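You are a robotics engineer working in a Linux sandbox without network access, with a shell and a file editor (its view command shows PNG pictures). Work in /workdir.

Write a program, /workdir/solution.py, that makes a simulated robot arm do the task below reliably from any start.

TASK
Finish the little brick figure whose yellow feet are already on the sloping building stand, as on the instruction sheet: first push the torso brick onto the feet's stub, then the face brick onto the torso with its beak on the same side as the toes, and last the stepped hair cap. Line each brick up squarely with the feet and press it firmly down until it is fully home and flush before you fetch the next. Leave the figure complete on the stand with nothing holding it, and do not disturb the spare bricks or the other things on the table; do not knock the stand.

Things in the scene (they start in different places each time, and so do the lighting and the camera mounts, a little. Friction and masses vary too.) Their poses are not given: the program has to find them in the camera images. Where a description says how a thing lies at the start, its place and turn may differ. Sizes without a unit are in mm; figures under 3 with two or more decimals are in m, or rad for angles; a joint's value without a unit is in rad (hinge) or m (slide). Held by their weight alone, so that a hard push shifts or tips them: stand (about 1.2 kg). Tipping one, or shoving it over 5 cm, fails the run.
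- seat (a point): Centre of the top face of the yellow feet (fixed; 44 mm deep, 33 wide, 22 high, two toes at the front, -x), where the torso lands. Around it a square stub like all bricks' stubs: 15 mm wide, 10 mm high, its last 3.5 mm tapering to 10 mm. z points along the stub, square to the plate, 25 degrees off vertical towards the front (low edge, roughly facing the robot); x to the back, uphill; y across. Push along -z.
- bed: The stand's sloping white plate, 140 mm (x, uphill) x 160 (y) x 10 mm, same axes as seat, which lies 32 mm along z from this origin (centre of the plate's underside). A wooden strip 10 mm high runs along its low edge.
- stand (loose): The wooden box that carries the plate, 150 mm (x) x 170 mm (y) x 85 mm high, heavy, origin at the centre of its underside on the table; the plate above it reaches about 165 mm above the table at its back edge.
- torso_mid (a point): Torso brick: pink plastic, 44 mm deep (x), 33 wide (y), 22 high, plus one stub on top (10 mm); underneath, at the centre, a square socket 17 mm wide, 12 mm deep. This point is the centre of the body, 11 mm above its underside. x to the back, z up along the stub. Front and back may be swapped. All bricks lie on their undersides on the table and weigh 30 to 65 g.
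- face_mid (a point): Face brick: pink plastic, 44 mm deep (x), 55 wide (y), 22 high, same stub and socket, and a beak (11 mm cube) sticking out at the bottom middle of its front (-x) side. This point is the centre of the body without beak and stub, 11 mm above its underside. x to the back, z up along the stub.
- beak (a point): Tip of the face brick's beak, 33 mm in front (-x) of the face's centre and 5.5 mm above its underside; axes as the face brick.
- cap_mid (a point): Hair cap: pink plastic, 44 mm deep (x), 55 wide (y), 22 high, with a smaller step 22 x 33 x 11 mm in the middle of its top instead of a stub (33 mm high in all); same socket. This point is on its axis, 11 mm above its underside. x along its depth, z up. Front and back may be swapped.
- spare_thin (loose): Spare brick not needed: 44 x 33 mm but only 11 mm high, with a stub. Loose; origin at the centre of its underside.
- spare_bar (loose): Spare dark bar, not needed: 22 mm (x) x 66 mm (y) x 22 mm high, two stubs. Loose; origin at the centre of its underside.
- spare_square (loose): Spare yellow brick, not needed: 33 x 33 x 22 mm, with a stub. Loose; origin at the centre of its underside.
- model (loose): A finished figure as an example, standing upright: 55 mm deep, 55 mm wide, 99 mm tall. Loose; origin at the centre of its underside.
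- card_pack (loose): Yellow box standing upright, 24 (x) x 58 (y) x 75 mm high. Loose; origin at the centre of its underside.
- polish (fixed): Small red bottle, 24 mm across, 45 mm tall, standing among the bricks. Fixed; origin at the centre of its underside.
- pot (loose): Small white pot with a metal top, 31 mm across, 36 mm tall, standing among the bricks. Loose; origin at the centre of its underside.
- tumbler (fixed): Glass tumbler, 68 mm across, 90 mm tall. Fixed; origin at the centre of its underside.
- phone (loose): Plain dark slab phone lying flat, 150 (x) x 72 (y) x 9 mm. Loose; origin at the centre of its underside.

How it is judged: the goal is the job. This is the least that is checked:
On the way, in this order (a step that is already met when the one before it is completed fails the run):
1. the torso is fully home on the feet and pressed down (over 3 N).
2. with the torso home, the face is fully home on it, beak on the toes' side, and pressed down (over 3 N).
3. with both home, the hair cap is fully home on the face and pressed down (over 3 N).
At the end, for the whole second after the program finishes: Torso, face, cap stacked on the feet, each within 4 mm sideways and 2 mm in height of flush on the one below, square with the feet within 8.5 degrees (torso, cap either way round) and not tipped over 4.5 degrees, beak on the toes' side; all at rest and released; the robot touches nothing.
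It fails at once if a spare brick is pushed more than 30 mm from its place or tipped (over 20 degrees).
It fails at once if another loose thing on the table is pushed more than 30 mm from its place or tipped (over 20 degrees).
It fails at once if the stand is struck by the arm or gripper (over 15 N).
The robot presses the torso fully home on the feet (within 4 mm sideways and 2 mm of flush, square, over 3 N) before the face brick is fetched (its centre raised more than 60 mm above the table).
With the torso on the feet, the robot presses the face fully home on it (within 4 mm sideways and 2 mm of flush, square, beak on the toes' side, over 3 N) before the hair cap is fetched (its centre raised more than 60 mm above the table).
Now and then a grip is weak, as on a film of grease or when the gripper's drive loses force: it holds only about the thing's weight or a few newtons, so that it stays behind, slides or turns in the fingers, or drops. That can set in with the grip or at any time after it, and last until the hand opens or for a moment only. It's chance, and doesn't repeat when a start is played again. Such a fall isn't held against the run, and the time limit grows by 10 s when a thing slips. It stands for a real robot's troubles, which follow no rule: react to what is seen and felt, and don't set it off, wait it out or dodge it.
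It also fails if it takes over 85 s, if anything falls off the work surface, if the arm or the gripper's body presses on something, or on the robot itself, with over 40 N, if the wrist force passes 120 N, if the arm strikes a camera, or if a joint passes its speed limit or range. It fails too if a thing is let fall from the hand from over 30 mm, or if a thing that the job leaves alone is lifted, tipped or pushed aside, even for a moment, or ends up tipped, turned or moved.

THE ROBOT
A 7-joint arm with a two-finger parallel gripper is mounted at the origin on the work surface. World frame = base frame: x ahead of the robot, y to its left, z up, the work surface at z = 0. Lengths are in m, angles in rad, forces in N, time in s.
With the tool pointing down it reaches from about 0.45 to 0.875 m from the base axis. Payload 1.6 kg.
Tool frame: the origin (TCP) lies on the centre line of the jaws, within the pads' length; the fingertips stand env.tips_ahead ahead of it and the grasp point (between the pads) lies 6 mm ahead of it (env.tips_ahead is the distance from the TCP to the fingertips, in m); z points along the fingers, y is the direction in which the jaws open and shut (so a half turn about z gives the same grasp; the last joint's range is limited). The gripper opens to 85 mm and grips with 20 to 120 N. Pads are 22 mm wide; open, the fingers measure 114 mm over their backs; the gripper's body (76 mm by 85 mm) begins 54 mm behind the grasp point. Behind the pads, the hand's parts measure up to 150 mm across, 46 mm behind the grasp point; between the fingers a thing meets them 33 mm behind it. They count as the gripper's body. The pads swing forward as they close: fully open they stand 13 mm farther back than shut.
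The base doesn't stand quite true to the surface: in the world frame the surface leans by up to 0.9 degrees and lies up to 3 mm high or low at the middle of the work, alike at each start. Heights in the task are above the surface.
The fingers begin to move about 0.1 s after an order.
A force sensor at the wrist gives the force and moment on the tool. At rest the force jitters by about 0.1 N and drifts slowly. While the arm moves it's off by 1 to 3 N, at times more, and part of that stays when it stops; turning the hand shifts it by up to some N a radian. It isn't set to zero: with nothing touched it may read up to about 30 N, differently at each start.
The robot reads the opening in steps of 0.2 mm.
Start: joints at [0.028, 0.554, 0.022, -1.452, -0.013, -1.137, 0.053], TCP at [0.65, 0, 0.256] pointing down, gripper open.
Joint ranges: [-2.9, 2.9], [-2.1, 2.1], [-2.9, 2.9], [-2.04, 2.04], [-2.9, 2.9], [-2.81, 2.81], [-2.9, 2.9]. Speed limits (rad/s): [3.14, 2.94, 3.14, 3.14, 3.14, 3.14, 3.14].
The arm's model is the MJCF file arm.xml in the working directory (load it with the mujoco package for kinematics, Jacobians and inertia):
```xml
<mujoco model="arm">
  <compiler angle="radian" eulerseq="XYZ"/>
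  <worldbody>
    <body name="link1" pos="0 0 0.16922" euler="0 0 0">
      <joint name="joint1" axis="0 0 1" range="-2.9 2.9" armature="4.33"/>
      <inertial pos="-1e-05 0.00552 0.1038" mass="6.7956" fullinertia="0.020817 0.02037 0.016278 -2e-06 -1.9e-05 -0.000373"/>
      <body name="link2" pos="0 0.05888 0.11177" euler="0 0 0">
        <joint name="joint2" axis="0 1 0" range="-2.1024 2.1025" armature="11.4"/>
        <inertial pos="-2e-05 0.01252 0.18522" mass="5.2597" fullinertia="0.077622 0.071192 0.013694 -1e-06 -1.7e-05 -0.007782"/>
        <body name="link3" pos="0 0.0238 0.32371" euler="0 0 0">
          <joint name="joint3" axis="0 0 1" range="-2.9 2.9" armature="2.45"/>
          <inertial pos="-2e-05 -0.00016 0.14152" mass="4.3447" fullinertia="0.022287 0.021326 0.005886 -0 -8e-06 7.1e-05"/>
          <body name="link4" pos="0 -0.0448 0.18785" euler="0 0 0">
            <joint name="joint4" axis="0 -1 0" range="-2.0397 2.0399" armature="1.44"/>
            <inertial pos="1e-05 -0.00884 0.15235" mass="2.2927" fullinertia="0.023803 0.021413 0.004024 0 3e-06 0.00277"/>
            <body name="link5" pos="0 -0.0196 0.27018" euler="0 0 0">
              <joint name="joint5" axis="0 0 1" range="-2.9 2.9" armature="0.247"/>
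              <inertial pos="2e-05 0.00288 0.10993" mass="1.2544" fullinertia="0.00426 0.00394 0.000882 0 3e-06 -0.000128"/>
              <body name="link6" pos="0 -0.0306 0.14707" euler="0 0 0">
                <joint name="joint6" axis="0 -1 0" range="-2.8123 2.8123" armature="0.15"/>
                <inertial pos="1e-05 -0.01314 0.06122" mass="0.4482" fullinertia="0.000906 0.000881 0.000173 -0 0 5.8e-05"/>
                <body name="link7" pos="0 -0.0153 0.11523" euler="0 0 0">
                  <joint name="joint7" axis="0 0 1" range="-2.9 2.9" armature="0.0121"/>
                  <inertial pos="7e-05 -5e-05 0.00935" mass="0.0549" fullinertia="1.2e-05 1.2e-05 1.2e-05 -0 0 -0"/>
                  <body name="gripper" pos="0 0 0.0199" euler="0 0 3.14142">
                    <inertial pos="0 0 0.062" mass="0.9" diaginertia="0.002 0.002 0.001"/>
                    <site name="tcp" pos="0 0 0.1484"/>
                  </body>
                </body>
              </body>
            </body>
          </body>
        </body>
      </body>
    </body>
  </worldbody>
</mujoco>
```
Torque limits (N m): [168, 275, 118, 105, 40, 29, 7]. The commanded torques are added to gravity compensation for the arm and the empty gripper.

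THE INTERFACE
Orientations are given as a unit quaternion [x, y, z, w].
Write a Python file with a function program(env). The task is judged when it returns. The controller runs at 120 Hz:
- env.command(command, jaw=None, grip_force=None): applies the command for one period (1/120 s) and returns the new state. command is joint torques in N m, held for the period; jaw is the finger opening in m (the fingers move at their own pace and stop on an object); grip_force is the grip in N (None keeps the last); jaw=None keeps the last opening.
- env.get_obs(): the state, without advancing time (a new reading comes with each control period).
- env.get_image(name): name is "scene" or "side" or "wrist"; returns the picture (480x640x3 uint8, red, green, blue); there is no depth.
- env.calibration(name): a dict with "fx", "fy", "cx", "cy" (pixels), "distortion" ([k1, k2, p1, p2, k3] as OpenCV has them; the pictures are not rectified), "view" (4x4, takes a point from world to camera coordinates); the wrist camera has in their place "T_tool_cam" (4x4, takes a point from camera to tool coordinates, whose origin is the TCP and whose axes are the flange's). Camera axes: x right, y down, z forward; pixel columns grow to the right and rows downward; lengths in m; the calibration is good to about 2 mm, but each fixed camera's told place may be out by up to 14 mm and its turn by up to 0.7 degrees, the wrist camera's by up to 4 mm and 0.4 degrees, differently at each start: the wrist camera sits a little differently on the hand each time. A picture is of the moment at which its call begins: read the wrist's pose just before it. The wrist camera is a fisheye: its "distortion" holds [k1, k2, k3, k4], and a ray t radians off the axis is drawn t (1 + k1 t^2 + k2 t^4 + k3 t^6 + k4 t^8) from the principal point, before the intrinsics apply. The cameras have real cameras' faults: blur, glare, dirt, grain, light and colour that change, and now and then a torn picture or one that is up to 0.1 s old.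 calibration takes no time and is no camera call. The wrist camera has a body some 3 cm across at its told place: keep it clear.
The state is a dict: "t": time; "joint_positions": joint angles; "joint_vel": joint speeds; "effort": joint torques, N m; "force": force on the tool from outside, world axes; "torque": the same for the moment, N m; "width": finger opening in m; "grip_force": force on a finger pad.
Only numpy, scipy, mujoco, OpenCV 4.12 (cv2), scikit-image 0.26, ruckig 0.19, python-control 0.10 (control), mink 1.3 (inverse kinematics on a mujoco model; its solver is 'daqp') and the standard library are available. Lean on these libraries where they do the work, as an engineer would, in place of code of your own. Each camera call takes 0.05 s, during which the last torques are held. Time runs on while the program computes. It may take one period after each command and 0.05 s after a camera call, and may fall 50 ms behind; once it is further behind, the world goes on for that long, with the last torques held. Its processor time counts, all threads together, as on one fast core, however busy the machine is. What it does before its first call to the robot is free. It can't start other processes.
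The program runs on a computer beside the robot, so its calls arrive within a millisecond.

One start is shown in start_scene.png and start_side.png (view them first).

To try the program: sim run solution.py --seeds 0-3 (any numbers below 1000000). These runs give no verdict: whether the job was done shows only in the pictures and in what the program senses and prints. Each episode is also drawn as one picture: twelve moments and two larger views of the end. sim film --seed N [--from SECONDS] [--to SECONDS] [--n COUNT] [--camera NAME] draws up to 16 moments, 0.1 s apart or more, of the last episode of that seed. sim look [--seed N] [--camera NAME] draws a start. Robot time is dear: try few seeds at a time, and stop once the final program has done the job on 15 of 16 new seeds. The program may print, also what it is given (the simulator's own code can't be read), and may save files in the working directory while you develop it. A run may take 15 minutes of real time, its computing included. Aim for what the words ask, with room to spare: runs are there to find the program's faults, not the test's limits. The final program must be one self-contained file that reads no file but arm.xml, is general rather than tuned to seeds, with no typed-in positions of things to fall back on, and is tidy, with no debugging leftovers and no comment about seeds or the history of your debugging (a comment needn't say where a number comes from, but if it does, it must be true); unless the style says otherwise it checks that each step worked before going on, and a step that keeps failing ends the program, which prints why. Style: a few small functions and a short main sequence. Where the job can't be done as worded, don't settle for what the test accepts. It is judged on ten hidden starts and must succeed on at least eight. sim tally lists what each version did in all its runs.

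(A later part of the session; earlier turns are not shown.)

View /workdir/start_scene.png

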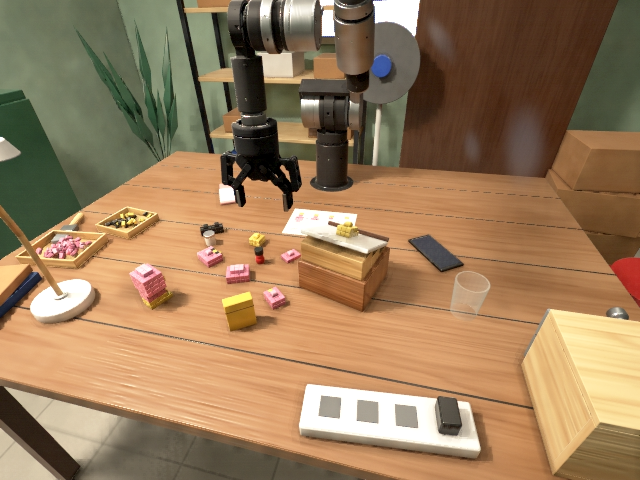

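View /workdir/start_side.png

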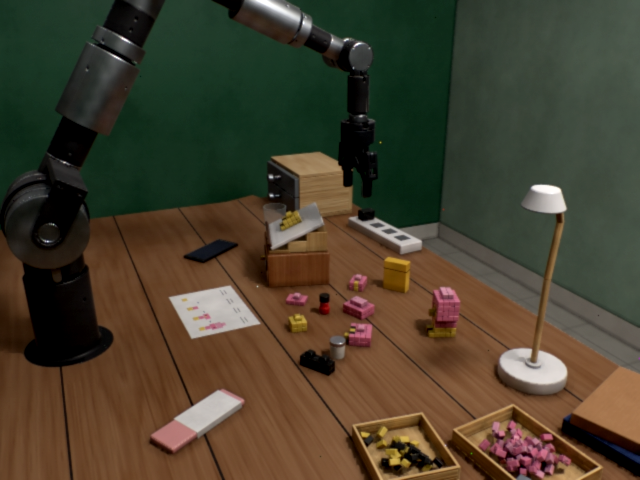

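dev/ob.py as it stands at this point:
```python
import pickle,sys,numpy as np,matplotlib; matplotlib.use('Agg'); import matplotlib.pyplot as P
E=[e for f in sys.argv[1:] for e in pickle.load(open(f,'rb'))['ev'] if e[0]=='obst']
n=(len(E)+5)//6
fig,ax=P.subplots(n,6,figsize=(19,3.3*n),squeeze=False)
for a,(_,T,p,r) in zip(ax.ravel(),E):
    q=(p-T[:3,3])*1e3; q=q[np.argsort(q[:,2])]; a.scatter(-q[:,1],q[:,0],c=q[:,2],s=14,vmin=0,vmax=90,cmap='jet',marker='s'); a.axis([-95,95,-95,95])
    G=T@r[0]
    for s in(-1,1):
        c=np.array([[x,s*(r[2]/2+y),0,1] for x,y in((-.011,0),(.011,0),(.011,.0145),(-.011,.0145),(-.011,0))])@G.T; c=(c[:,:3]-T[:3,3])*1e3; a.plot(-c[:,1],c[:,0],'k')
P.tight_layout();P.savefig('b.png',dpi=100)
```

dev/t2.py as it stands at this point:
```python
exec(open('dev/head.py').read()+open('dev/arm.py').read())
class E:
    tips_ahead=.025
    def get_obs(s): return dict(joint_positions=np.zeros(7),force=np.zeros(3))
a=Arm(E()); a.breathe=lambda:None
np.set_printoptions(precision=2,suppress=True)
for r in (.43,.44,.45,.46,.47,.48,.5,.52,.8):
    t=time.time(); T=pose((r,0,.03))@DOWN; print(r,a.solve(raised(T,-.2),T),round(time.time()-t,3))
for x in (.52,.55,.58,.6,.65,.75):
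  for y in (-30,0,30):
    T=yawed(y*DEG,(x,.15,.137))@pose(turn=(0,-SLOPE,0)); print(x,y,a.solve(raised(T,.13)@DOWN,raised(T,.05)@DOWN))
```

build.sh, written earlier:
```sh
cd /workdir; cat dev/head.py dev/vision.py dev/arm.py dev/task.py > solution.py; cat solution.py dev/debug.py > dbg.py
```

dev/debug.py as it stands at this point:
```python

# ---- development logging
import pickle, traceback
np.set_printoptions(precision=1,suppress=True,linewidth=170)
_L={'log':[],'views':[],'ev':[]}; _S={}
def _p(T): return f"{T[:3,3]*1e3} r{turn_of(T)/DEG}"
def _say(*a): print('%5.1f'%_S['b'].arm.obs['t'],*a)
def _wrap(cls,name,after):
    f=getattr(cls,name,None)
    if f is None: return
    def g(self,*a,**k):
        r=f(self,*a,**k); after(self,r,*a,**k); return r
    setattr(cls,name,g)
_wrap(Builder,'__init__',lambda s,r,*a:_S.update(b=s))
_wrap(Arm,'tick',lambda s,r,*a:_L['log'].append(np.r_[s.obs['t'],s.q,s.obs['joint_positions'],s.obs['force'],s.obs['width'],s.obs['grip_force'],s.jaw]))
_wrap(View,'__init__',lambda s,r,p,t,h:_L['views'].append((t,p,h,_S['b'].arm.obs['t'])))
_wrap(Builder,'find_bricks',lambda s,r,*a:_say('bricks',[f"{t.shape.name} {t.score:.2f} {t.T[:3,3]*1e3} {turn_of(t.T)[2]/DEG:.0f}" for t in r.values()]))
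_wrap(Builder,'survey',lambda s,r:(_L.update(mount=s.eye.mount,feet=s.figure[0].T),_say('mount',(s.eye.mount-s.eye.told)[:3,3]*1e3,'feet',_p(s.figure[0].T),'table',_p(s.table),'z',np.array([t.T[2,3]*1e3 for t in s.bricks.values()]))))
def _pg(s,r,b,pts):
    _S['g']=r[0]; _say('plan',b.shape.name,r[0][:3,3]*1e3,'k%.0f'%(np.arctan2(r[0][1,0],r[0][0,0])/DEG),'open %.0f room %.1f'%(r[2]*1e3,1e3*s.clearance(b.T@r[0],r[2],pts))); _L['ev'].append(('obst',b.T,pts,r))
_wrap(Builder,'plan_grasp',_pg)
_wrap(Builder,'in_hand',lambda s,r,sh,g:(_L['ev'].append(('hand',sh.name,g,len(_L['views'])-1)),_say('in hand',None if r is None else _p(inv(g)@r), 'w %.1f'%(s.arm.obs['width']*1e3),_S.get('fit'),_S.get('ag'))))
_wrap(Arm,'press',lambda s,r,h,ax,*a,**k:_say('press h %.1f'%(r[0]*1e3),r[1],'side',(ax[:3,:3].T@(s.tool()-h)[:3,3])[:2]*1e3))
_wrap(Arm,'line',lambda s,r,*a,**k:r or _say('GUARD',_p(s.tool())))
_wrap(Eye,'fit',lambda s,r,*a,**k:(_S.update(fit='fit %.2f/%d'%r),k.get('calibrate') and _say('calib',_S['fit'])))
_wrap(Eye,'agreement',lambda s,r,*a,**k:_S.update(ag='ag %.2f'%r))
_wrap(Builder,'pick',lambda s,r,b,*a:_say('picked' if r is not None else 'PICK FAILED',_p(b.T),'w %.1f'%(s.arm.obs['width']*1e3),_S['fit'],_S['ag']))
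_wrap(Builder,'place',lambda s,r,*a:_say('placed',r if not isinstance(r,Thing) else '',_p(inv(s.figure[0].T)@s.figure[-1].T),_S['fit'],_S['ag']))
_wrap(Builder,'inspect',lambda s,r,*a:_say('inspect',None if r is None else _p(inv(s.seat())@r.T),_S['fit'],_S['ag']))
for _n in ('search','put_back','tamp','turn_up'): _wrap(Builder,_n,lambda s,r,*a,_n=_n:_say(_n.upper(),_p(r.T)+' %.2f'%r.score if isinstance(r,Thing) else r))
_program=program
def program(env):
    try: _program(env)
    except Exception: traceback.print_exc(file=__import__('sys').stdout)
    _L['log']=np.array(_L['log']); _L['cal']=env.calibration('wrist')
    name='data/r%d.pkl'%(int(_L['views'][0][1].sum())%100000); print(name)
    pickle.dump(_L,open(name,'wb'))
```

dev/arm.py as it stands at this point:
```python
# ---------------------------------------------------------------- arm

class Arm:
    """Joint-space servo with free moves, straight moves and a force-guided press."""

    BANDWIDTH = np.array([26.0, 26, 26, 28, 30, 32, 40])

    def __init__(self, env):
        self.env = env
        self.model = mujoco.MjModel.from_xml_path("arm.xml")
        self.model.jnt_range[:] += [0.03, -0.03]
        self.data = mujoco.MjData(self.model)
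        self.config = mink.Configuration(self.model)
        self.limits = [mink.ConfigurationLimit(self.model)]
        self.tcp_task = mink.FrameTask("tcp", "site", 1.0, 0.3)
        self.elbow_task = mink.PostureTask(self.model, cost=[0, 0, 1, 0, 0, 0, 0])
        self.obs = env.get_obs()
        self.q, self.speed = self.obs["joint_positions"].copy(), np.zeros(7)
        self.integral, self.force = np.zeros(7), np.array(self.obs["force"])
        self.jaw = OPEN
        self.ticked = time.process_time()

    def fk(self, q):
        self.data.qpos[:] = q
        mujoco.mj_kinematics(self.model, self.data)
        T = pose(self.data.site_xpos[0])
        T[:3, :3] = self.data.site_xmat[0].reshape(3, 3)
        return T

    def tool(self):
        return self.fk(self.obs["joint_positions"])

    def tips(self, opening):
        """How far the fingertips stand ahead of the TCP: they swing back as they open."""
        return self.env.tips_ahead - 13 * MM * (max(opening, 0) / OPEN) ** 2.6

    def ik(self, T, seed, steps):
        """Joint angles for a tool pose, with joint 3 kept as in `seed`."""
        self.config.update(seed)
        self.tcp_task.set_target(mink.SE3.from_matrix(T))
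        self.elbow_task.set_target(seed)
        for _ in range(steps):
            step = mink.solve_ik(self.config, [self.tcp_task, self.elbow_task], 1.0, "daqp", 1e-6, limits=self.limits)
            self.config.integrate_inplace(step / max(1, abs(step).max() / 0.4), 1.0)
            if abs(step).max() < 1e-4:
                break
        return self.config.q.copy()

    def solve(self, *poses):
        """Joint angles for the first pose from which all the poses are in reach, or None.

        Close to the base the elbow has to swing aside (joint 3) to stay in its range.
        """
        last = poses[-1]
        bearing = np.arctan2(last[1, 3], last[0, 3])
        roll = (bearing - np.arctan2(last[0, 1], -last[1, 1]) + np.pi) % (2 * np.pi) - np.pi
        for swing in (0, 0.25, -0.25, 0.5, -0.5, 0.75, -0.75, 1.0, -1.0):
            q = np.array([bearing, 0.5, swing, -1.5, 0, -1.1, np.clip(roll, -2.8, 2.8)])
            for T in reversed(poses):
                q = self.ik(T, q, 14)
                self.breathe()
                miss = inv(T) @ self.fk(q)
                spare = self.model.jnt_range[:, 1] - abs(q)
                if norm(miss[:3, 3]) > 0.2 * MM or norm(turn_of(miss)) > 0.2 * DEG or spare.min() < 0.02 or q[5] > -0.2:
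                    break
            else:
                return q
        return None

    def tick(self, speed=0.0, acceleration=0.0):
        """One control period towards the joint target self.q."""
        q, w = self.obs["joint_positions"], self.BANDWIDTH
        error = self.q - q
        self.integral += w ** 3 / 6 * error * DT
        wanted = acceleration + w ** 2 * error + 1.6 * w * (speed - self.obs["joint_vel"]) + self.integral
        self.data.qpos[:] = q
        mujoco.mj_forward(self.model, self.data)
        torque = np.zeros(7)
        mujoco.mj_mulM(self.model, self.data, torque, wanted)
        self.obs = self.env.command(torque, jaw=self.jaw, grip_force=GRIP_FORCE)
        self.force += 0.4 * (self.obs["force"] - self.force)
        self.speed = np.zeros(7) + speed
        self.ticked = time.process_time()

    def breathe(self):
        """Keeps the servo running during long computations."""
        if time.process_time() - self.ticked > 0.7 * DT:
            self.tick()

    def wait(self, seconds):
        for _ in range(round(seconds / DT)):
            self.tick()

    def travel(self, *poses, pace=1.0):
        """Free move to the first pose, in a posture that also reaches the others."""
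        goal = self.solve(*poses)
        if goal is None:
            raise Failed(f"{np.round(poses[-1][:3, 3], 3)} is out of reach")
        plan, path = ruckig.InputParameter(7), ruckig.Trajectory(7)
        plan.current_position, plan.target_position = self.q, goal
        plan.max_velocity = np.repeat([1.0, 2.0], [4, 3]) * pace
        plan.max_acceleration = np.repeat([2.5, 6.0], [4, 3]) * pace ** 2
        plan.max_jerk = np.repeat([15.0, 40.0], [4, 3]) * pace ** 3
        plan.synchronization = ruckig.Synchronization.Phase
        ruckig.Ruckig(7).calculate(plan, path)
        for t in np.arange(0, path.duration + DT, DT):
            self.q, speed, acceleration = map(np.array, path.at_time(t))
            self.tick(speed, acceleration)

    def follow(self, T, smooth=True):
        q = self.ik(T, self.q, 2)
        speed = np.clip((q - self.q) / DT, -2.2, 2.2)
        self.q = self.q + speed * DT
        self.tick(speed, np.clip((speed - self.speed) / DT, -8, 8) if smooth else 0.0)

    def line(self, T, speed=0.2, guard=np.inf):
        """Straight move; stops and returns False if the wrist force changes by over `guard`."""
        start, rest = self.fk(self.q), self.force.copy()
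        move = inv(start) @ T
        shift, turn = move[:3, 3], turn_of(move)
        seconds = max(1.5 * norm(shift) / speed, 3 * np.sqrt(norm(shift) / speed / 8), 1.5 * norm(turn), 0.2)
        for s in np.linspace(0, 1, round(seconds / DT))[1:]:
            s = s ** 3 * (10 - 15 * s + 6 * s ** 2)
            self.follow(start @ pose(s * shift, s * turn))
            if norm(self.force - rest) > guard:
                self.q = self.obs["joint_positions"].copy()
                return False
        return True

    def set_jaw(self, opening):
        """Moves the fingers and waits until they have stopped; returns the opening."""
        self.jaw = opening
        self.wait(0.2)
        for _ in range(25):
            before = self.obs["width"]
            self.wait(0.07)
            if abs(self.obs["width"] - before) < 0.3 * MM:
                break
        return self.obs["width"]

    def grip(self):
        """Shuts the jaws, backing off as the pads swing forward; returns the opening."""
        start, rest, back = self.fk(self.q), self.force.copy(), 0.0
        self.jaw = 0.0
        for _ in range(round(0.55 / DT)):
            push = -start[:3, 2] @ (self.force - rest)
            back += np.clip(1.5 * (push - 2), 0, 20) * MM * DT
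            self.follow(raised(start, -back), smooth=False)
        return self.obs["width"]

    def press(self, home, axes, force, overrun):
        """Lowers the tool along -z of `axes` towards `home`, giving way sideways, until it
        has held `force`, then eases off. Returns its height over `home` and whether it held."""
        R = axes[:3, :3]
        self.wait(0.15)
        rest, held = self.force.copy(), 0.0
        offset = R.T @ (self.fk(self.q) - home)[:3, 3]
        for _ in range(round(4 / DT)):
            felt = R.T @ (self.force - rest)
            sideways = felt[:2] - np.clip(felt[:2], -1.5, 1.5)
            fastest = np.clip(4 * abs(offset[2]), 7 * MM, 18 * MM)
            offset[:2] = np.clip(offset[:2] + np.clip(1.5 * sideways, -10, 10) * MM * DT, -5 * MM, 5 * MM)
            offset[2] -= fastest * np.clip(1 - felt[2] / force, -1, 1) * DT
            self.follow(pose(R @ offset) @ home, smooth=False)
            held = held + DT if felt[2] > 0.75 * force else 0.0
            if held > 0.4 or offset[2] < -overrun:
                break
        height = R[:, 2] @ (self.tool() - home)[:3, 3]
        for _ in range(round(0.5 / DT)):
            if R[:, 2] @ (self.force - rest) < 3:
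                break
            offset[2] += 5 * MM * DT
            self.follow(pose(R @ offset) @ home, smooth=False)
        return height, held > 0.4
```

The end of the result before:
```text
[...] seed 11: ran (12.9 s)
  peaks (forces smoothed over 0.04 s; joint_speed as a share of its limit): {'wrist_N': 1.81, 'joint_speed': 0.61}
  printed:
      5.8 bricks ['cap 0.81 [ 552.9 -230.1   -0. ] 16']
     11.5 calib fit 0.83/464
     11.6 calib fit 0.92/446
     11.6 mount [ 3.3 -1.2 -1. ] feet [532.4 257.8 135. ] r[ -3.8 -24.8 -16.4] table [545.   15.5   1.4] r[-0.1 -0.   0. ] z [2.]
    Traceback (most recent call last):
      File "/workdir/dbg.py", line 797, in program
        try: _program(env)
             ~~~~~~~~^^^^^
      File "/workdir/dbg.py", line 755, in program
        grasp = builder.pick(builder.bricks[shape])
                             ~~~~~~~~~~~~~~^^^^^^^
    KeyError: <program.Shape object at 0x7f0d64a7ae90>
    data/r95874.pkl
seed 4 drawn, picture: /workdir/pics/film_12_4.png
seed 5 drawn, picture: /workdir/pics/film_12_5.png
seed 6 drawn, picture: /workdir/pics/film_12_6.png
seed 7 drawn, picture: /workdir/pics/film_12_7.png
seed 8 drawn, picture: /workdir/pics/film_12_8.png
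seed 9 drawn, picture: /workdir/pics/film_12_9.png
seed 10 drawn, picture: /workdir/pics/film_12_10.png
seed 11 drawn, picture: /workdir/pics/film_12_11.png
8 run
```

```bash
cd /workdir; cat > dev/sv.py <<'E'
import pickle,sys,cv2,numpy as np
o=np.vstack([np.hstack([v[1][...,::-1] for v in pickle.load(open('data/r%s.pkl'%f,'rb'))['views'][:4]]) for f in sys.argv[1:]])
cv2.imwrite('a.png',cv2.resize(o,None,fx=.7,fy=.7,interpolation=cv2.INTER_AREA))
E
python dev/sv.py 78437 73858 75045 12875 62318 95874; python dev/ob.py data/r64762.pkl data/r54906.pkl
```

View /workdir/a.png

View /workdir/b.png

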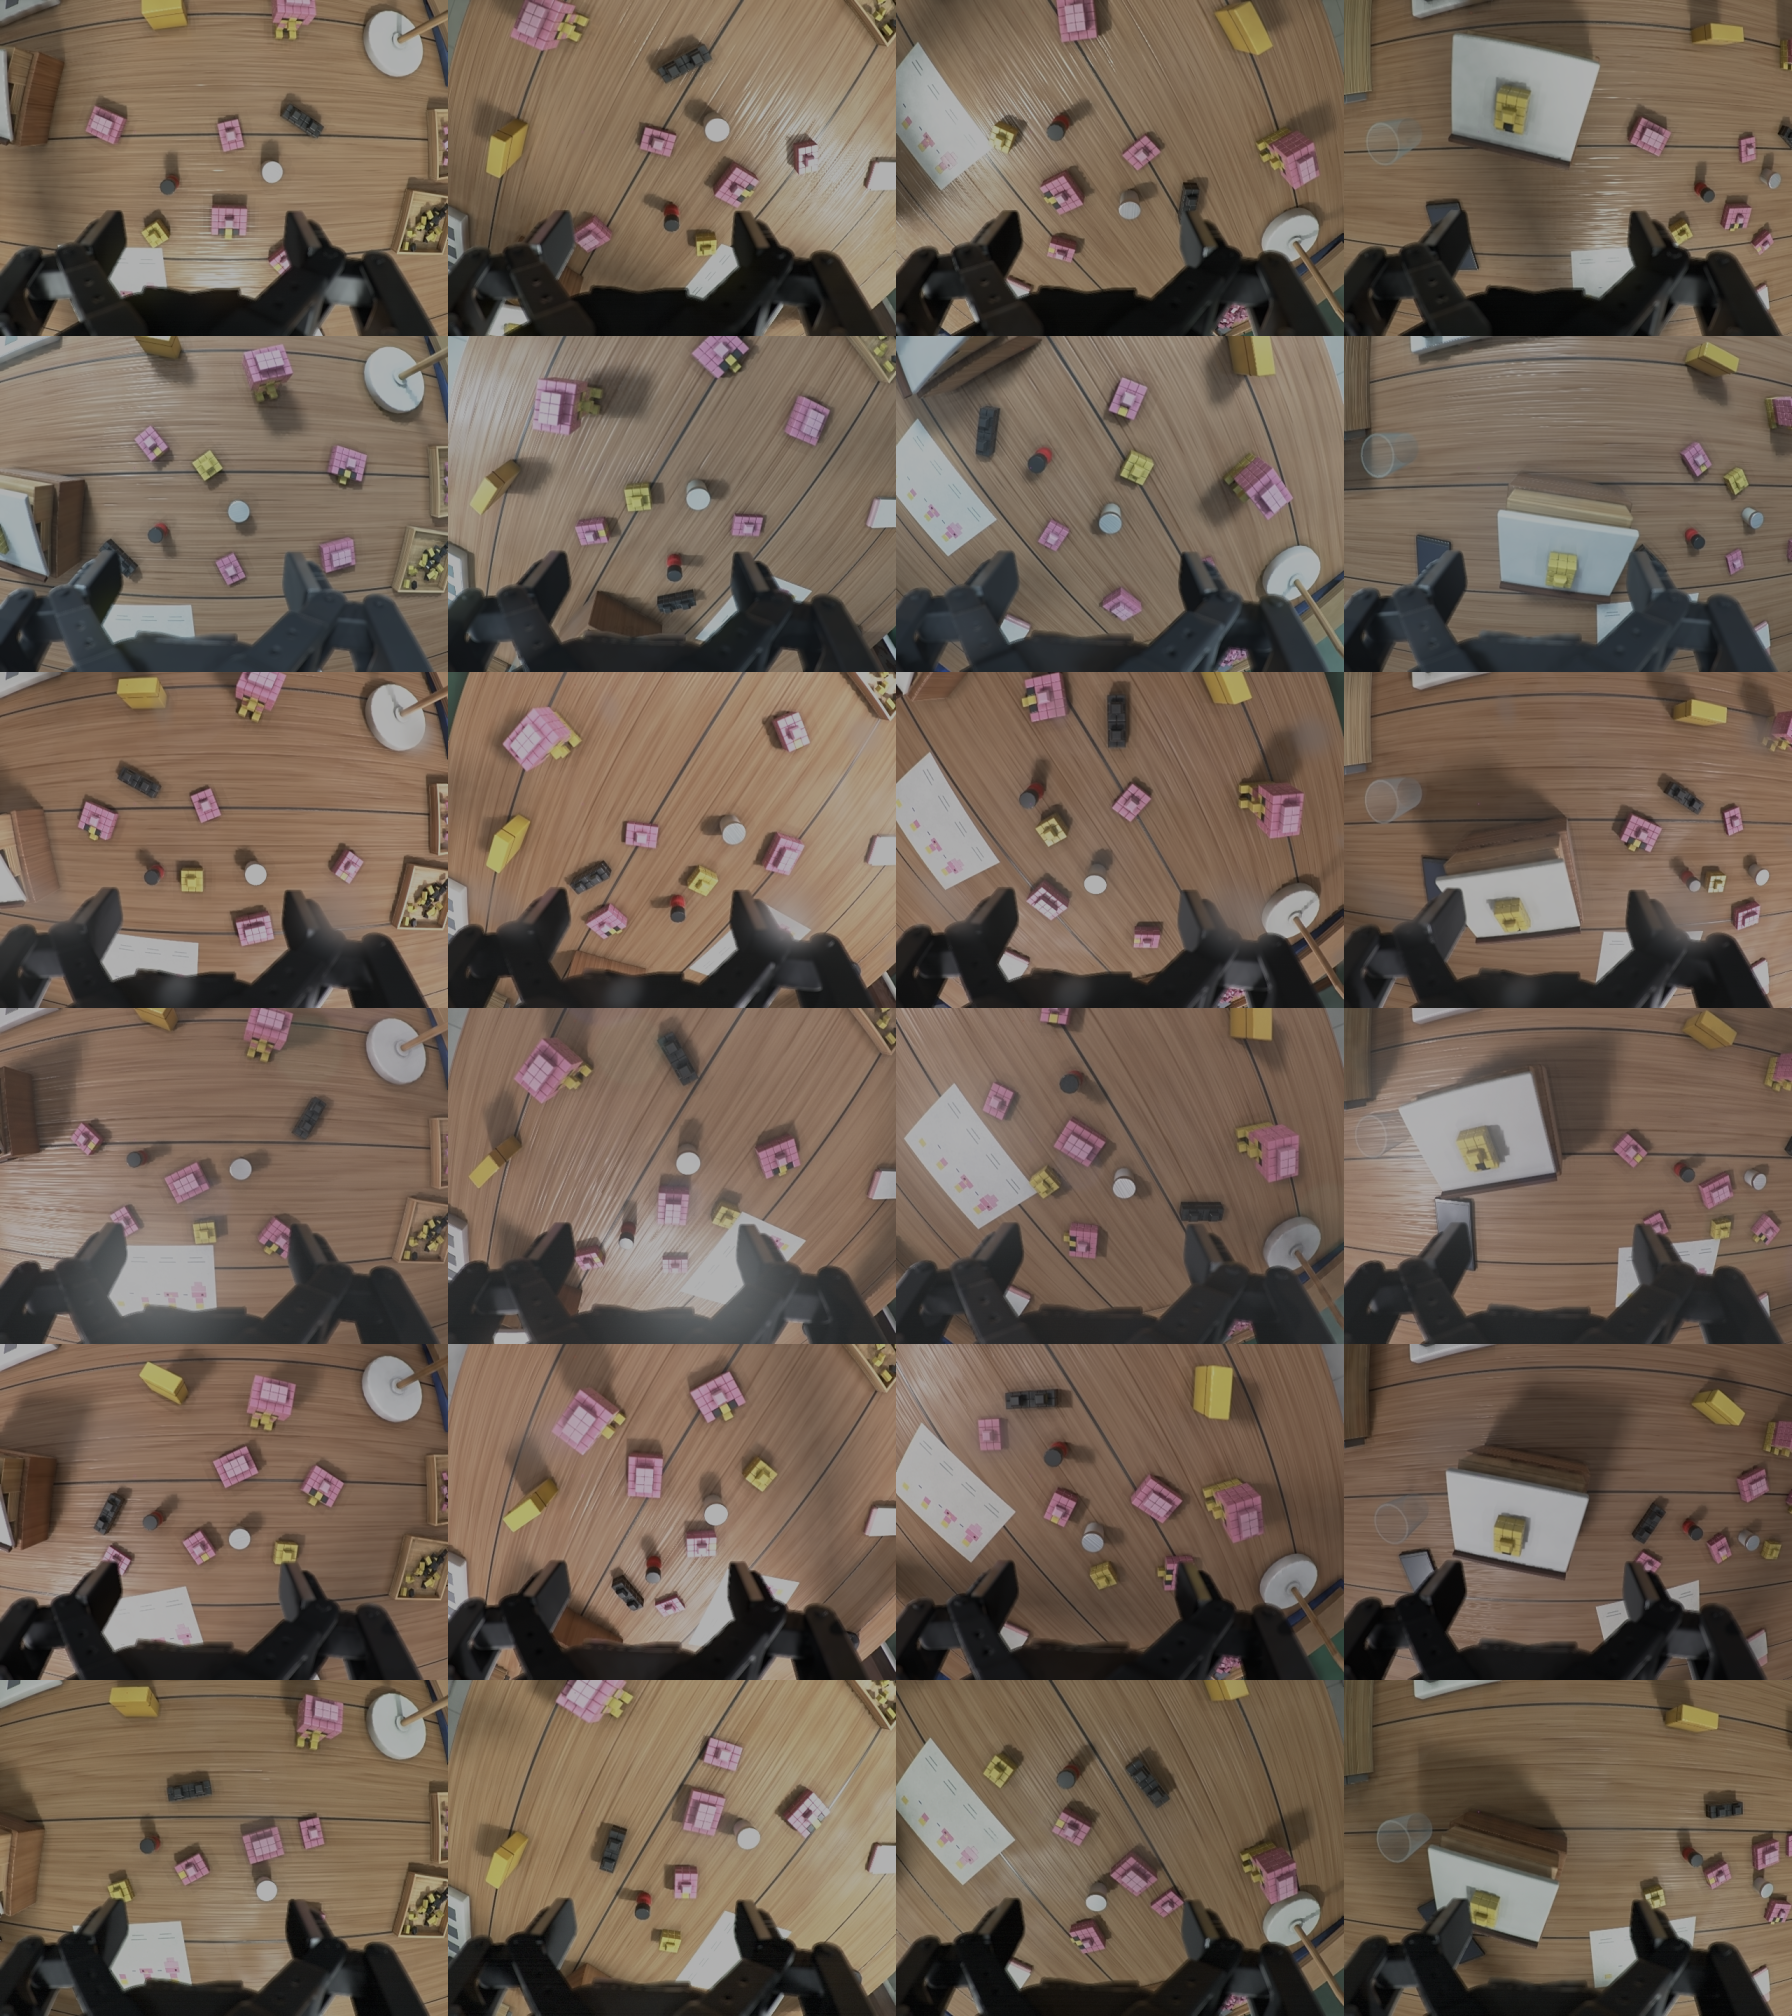

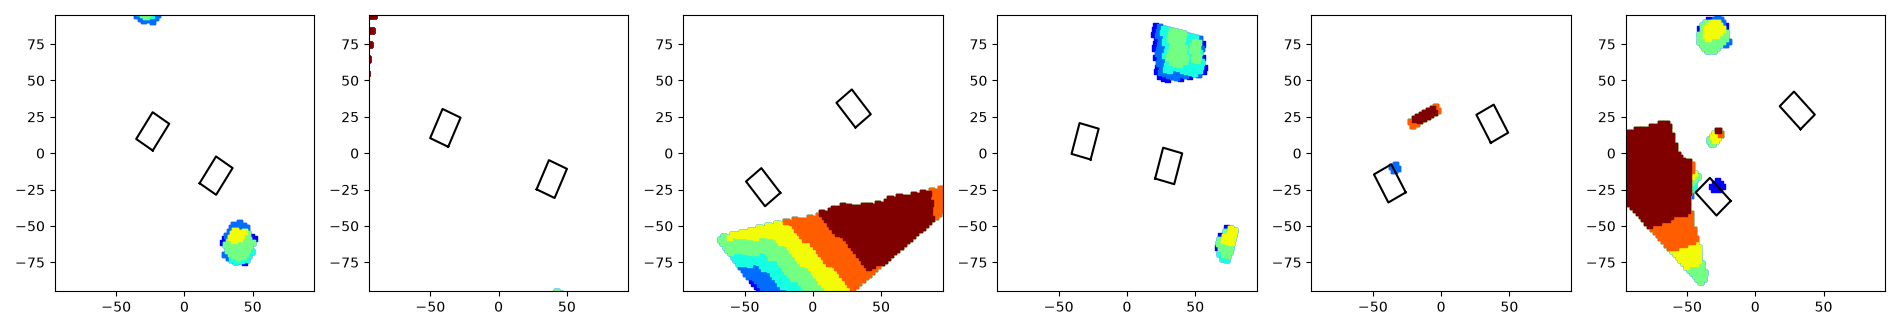

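```bash
cd /workdir; cat > dev/off.py <<'E'
import sys,pickle
exec(open('/workdir/solution.py').read())
np.set_printoptions(precision=1,suppress=True,linewidth=170)
def load(n):
    L=pickle.load(open('/workdir/data/r%s.pkl'%n,'rb'))
    class E:
        tips_ahead=.025
        def get_obs(s): return dict(joint_positions=np.zeros(7),force=np.zeros(3))
        def calibration(s,n): return L['cal']
    Arm.breathe=lambda s:None
    return L,Builder(E()),[View(v[1],v[0],v[2]) for v in L['views']]
def P(T): return f"{T[:3,3]*1e3} r{turn_of(T)/DEG}"
def paint(v,raw):
    im=raw[...,::-1].copy(); im[v.labels==1]=(255,0,255); im[v.labels==2]=(0,255,255); im[v.wood]//=3; return im
E
cat > dev/t3.py <<'E'
exec(open('dev/off.py').read())
o=[]
for n in sys.argv[1:]:
    L,b,V=load(n); o.append(np.hstack([paint(V[i],L['views'][i][1]) for i in range(4)]))
    slopes = [yawed(a * DEG, (0, 0, FEET_HEIGHT)) @ pose(turn=(0, -SLOPE, 0)) for a in range(-70, 71, 10)]
    f=max([b.eye.match(V[3],FEET,s,slopes) for s in b.eye.blobs(V[3],YELLOW,.15)],key=lambda t:t.score); print(n,f.score,P(f.T))
cv2.imwrite('a.png',cv2.resize(np.vstack(o),None,fx=.7,fy=.7,interpolation=cv2.INTER_AREA))
E
python dev/t3.py 78437 73858 75045 12875 62318 95874
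```

View /workdir/a.png

```text
78437 0.9003831417624522 [677.6 211.6 134. ] r[ -2.2 -24.9  -9.8]
73858 0.8860759493670886 [523.2 158.5 134. ] r[ -2.2 -24.9  -9.8]
75045 0.9149797570850202 [508.  223.8 134. ] r[  2.2 -24.9   9.8]
12875 0.718978102189781 [640. 257. 134.] r[  2.2 -24.9   9.8]
62318 0.9045643153526971 [580.3 219.9 134. ] r[ -2.2 -24.9  -9.8]
95874 0.9148936170212766 [527.  255.7 134. ] r[ -4.4 -24.7 -19.7]
```

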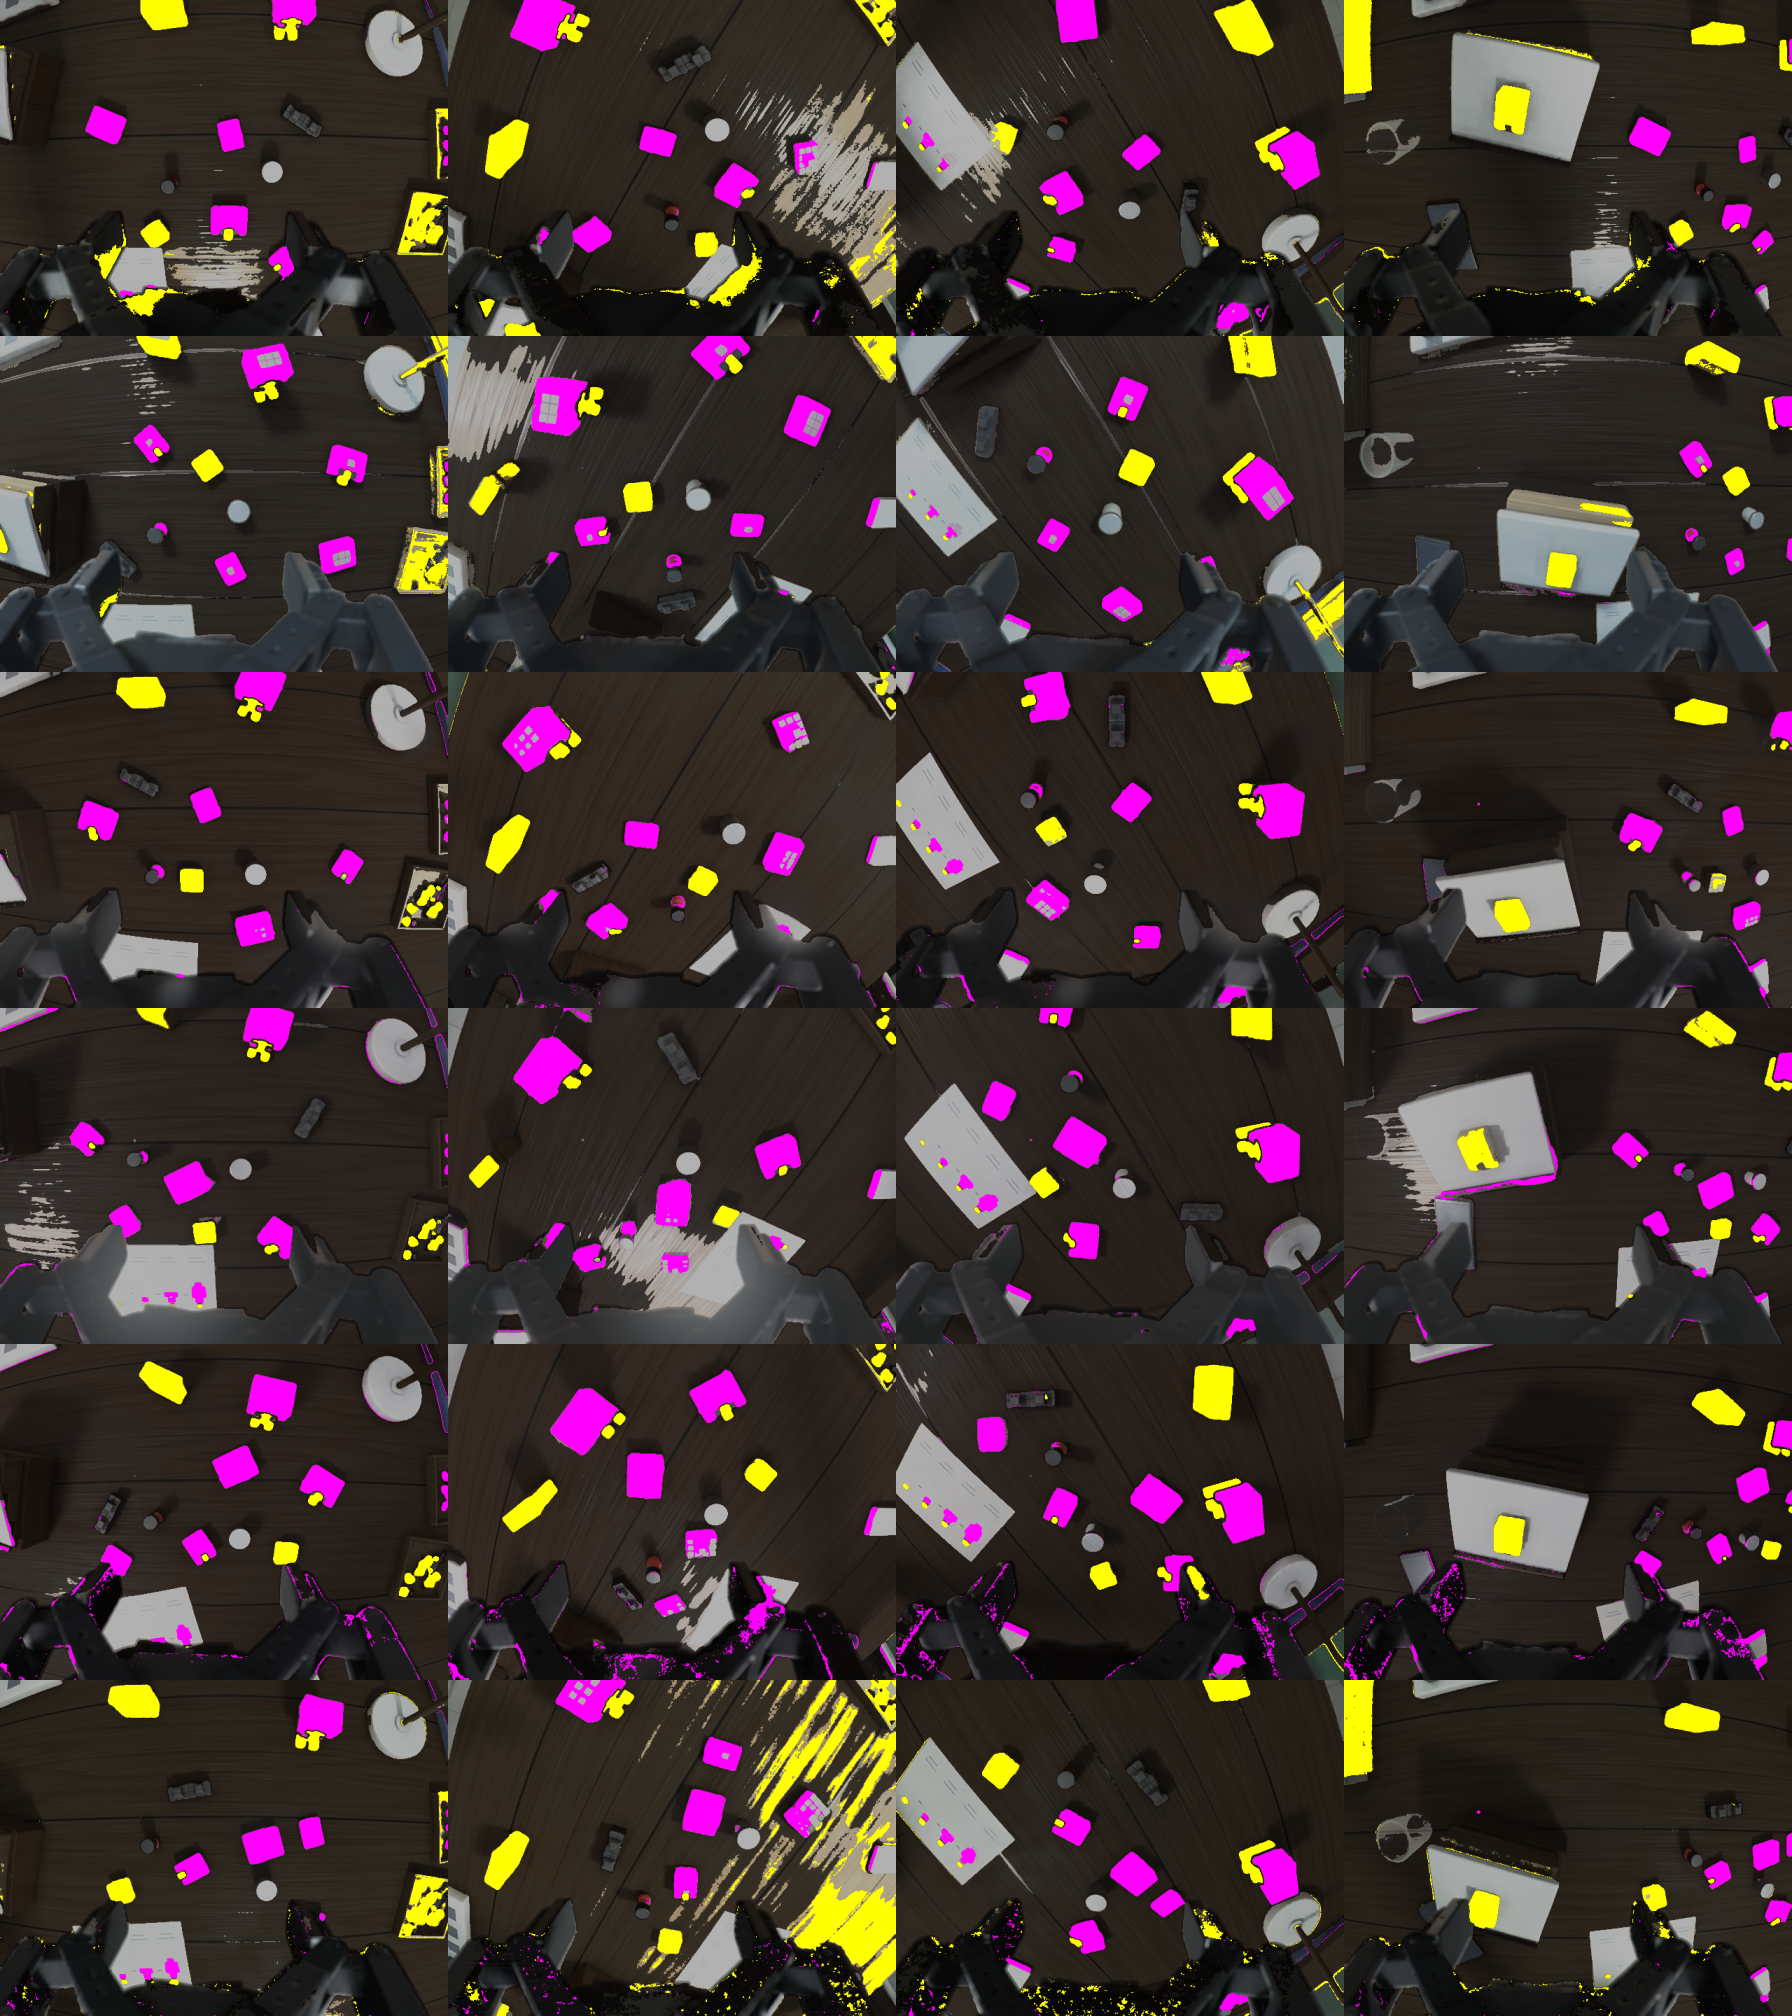

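```bash
cd /workdir; sed -i 's/for swing in (0, 0.25, -0.25, 0.5, -0.5, 0.75, -0.75, 1.0, -1.0):/for swing in sorted(np.arange(-1.5, 1.6, 0.25), key=abs):/' dev/arm.py; sh dev/build.sh; cat > dev/t2.py <<'E'
exec(open('dev/off.py').read())
L,b,V=load(78437); a=b.arm
np.set_printoptions(precision=2)
for x,y in ((.47,.15),(.5,.1),(.5,.15),(.5,.22),(.52,.16),(.55,.12),(.58,.12)):
  for yw in (-20,-5,10,25):
    T=yawed(yw*DEG,(x,y,.136))@pose(turn=(0,-SLOPE,0)); out=[]
    for ph in (0,15):
        G=pose((0,0,.011))@pose(turn=(0,ph*DEG,0))@pose((0,0,.019))@DOWN
        out.append(a.solve(raised(T,.1)@G,raised(T,.022)@G,raised(T,.067)@G@pose((.028,0,0))))
    print(x,y,yw,*out)
E
python dev/t2.py
```

```text
0.47 0.15 -20 [ 1.52  0.97 -1.5  -1.96  1.02 -0.86  0.  ] [ 0.95  0.28 -0.5  -1.98  0.01 -0.8   0.81]
0.47 0.15 -5 None [ 1.1   0.35 -0.75 -1.96  0.22 -0.78  0.34]
0.47 0.15 10 None [ 1.05  0.33 -0.75 -1.97  0.28 -0.77 -0.02]
0.47 0.15 25 None [ 0.98  0.33 -0.75 -1.96  0.35 -0.79 -0.4 ]
0.5 0.1 -20 [ 1.38  0.69 -1.25 -1.99  0.68 -0.62  0.18] [ 0.8   0.3  -0.5  -1.95  0.05 -0.79  0.65]
0.5 0.1 -5 None [ 0.76  0.28 -0.5  -1.97  0.1  -0.76  0.31]
0.5 0.1 10 None [ 0.7   0.27 -0.5  -1.98  0.17 -0.76 -0.06]
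0.5 0.1 25 None [ 0.63  0.27 -0.5  -1.96  0.25 -0.79 -0.44]
0.5 0.15 -20 [ 1.46  0.75 -1.25 -1.93  0.68 -0.67  0.3 ] [ 0.7   0.27 -0.25 -1.96 -0.08 -0.81  0.86]
0.5 0.15 -5 [ 1.42  0.67 -1.25 -1.99  0.81 -0.62 -0.14] [ 0.86  0.31 -0.5  -1.94  0.09 -0.78  0.42]
0.5 0.15 10 None [ 0.81  0.29 -0.5  -1.95  0.16 -0.77  0.06]
0.5 0.15 25 None [ 0.54  0.22 -0.25 -1.99  0.11 -0.77 -0.21]
0.5 0.22 -20 [ 1.34  0.46 -0.75 -1.95 -0.11 -0.61  1.11] [ 0.61  0.27  0.   -1.93 -0.19 -0.85  1.08]
0.5 0.22 -5 [ 1.45  0.54 -1.   -1.96  0.36 -0.53  0.41] [ 0.58  0.24  0.   -1.97 -0.15 -0.8   0.76]
0.5 0.22 10 [ 1.44  0.69 -1.25 -1.95  0.96 -0.67 -0.44] [ 0.74  0.27 -0.25 -1.94  0.02 -0.77  0.32]
0.5 0.22 25 [ 1.26  0.46 -1.   -1.98  0.79 -0.57 -0.65] [ 0.47  0.22  0.   -1.99 -0.01 -0.76  0.04]
0.52 0.16 -20 [ 1.35  0.58 -1.   -1.93  0.28 -0.58  0.65] [ 0.48  0.25  0.   -1.96 -0.18 -0.82  0.95]
0.52 0.16 -5 [ 1.31  0.51 -1.   -1.98  0.42 -0.51  0.21] [ 0.65  0.28 -0.25 -1.94 -0.02 -0.78  0.52]
0.52 0.16 10 [ 1.29  0.66 -1.25 -1.96  1.02 -0.7  -0.65] [ 0.6   0.26 -0.25 -1.95  0.05 -0.77  0.16]
0.52 0.16 25 [ 1.08  0.45 -1.   -1.98  0.87 -0.63 -0.88] [ 0.33  0.21  0.   -1.99  0.03 -0.77 -0.12]
0.55 0.12 -20 [ 1.1   0.44 -0.75 -1.97 -0.02 -0.53  0.81] [ 0.38  0.27  0.   -1.92 -0.16 -0.82  0.83]
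0.55 0.12 -5 [ 1.17  0.53 -1.   -1.95  0.56 -0.53 -0.02] [ 0.34  0.25  0.   -1.95 -0.1  -0.78  0.49]
0.55 0.12 10 [ 1.06  0.5  -1.   -1.95  0.78 -0.58 -0.56] [ 0.28  0.24  0.   -1.95 -0.03 -0.77  0.13]
0.55 0.12 25 [ 0.79  0.37 -0.75 -1.96  0.72 -0.59 -0.85] [ 0.23  0.25  0.   -1.94  0.05 -0.79 -0.24]
0.58 0.12 -20 [ 0.87  0.38 -0.5  -1.95 -0.23 -0.54  0.96] [ 0.36  0.32  0.   -1.85 -0.15 -0.84  0.8 ]
0.58 0.12 -5 [ 0.98  0.44 -0.75 -1.93  0.26 -0.48  0.21] [ 0.32  0.3   0.   -1.88 -0.09 -0.8   0.46]
0.58 0.12 10 [ 0.7   0.32 -0.5  -1.98  0.27 -0.45 -0.14] [ 0.27  0.29  0.   -1.88 -0.02 -0.79  0.11]
0.58 0.12 25 [ 0.38  0.26 -0.25 -1.99  0.38 -0.51 -0.58] [ 0.21  0.3   0.   -1.87  0.05 -0.81 -0.26]
```

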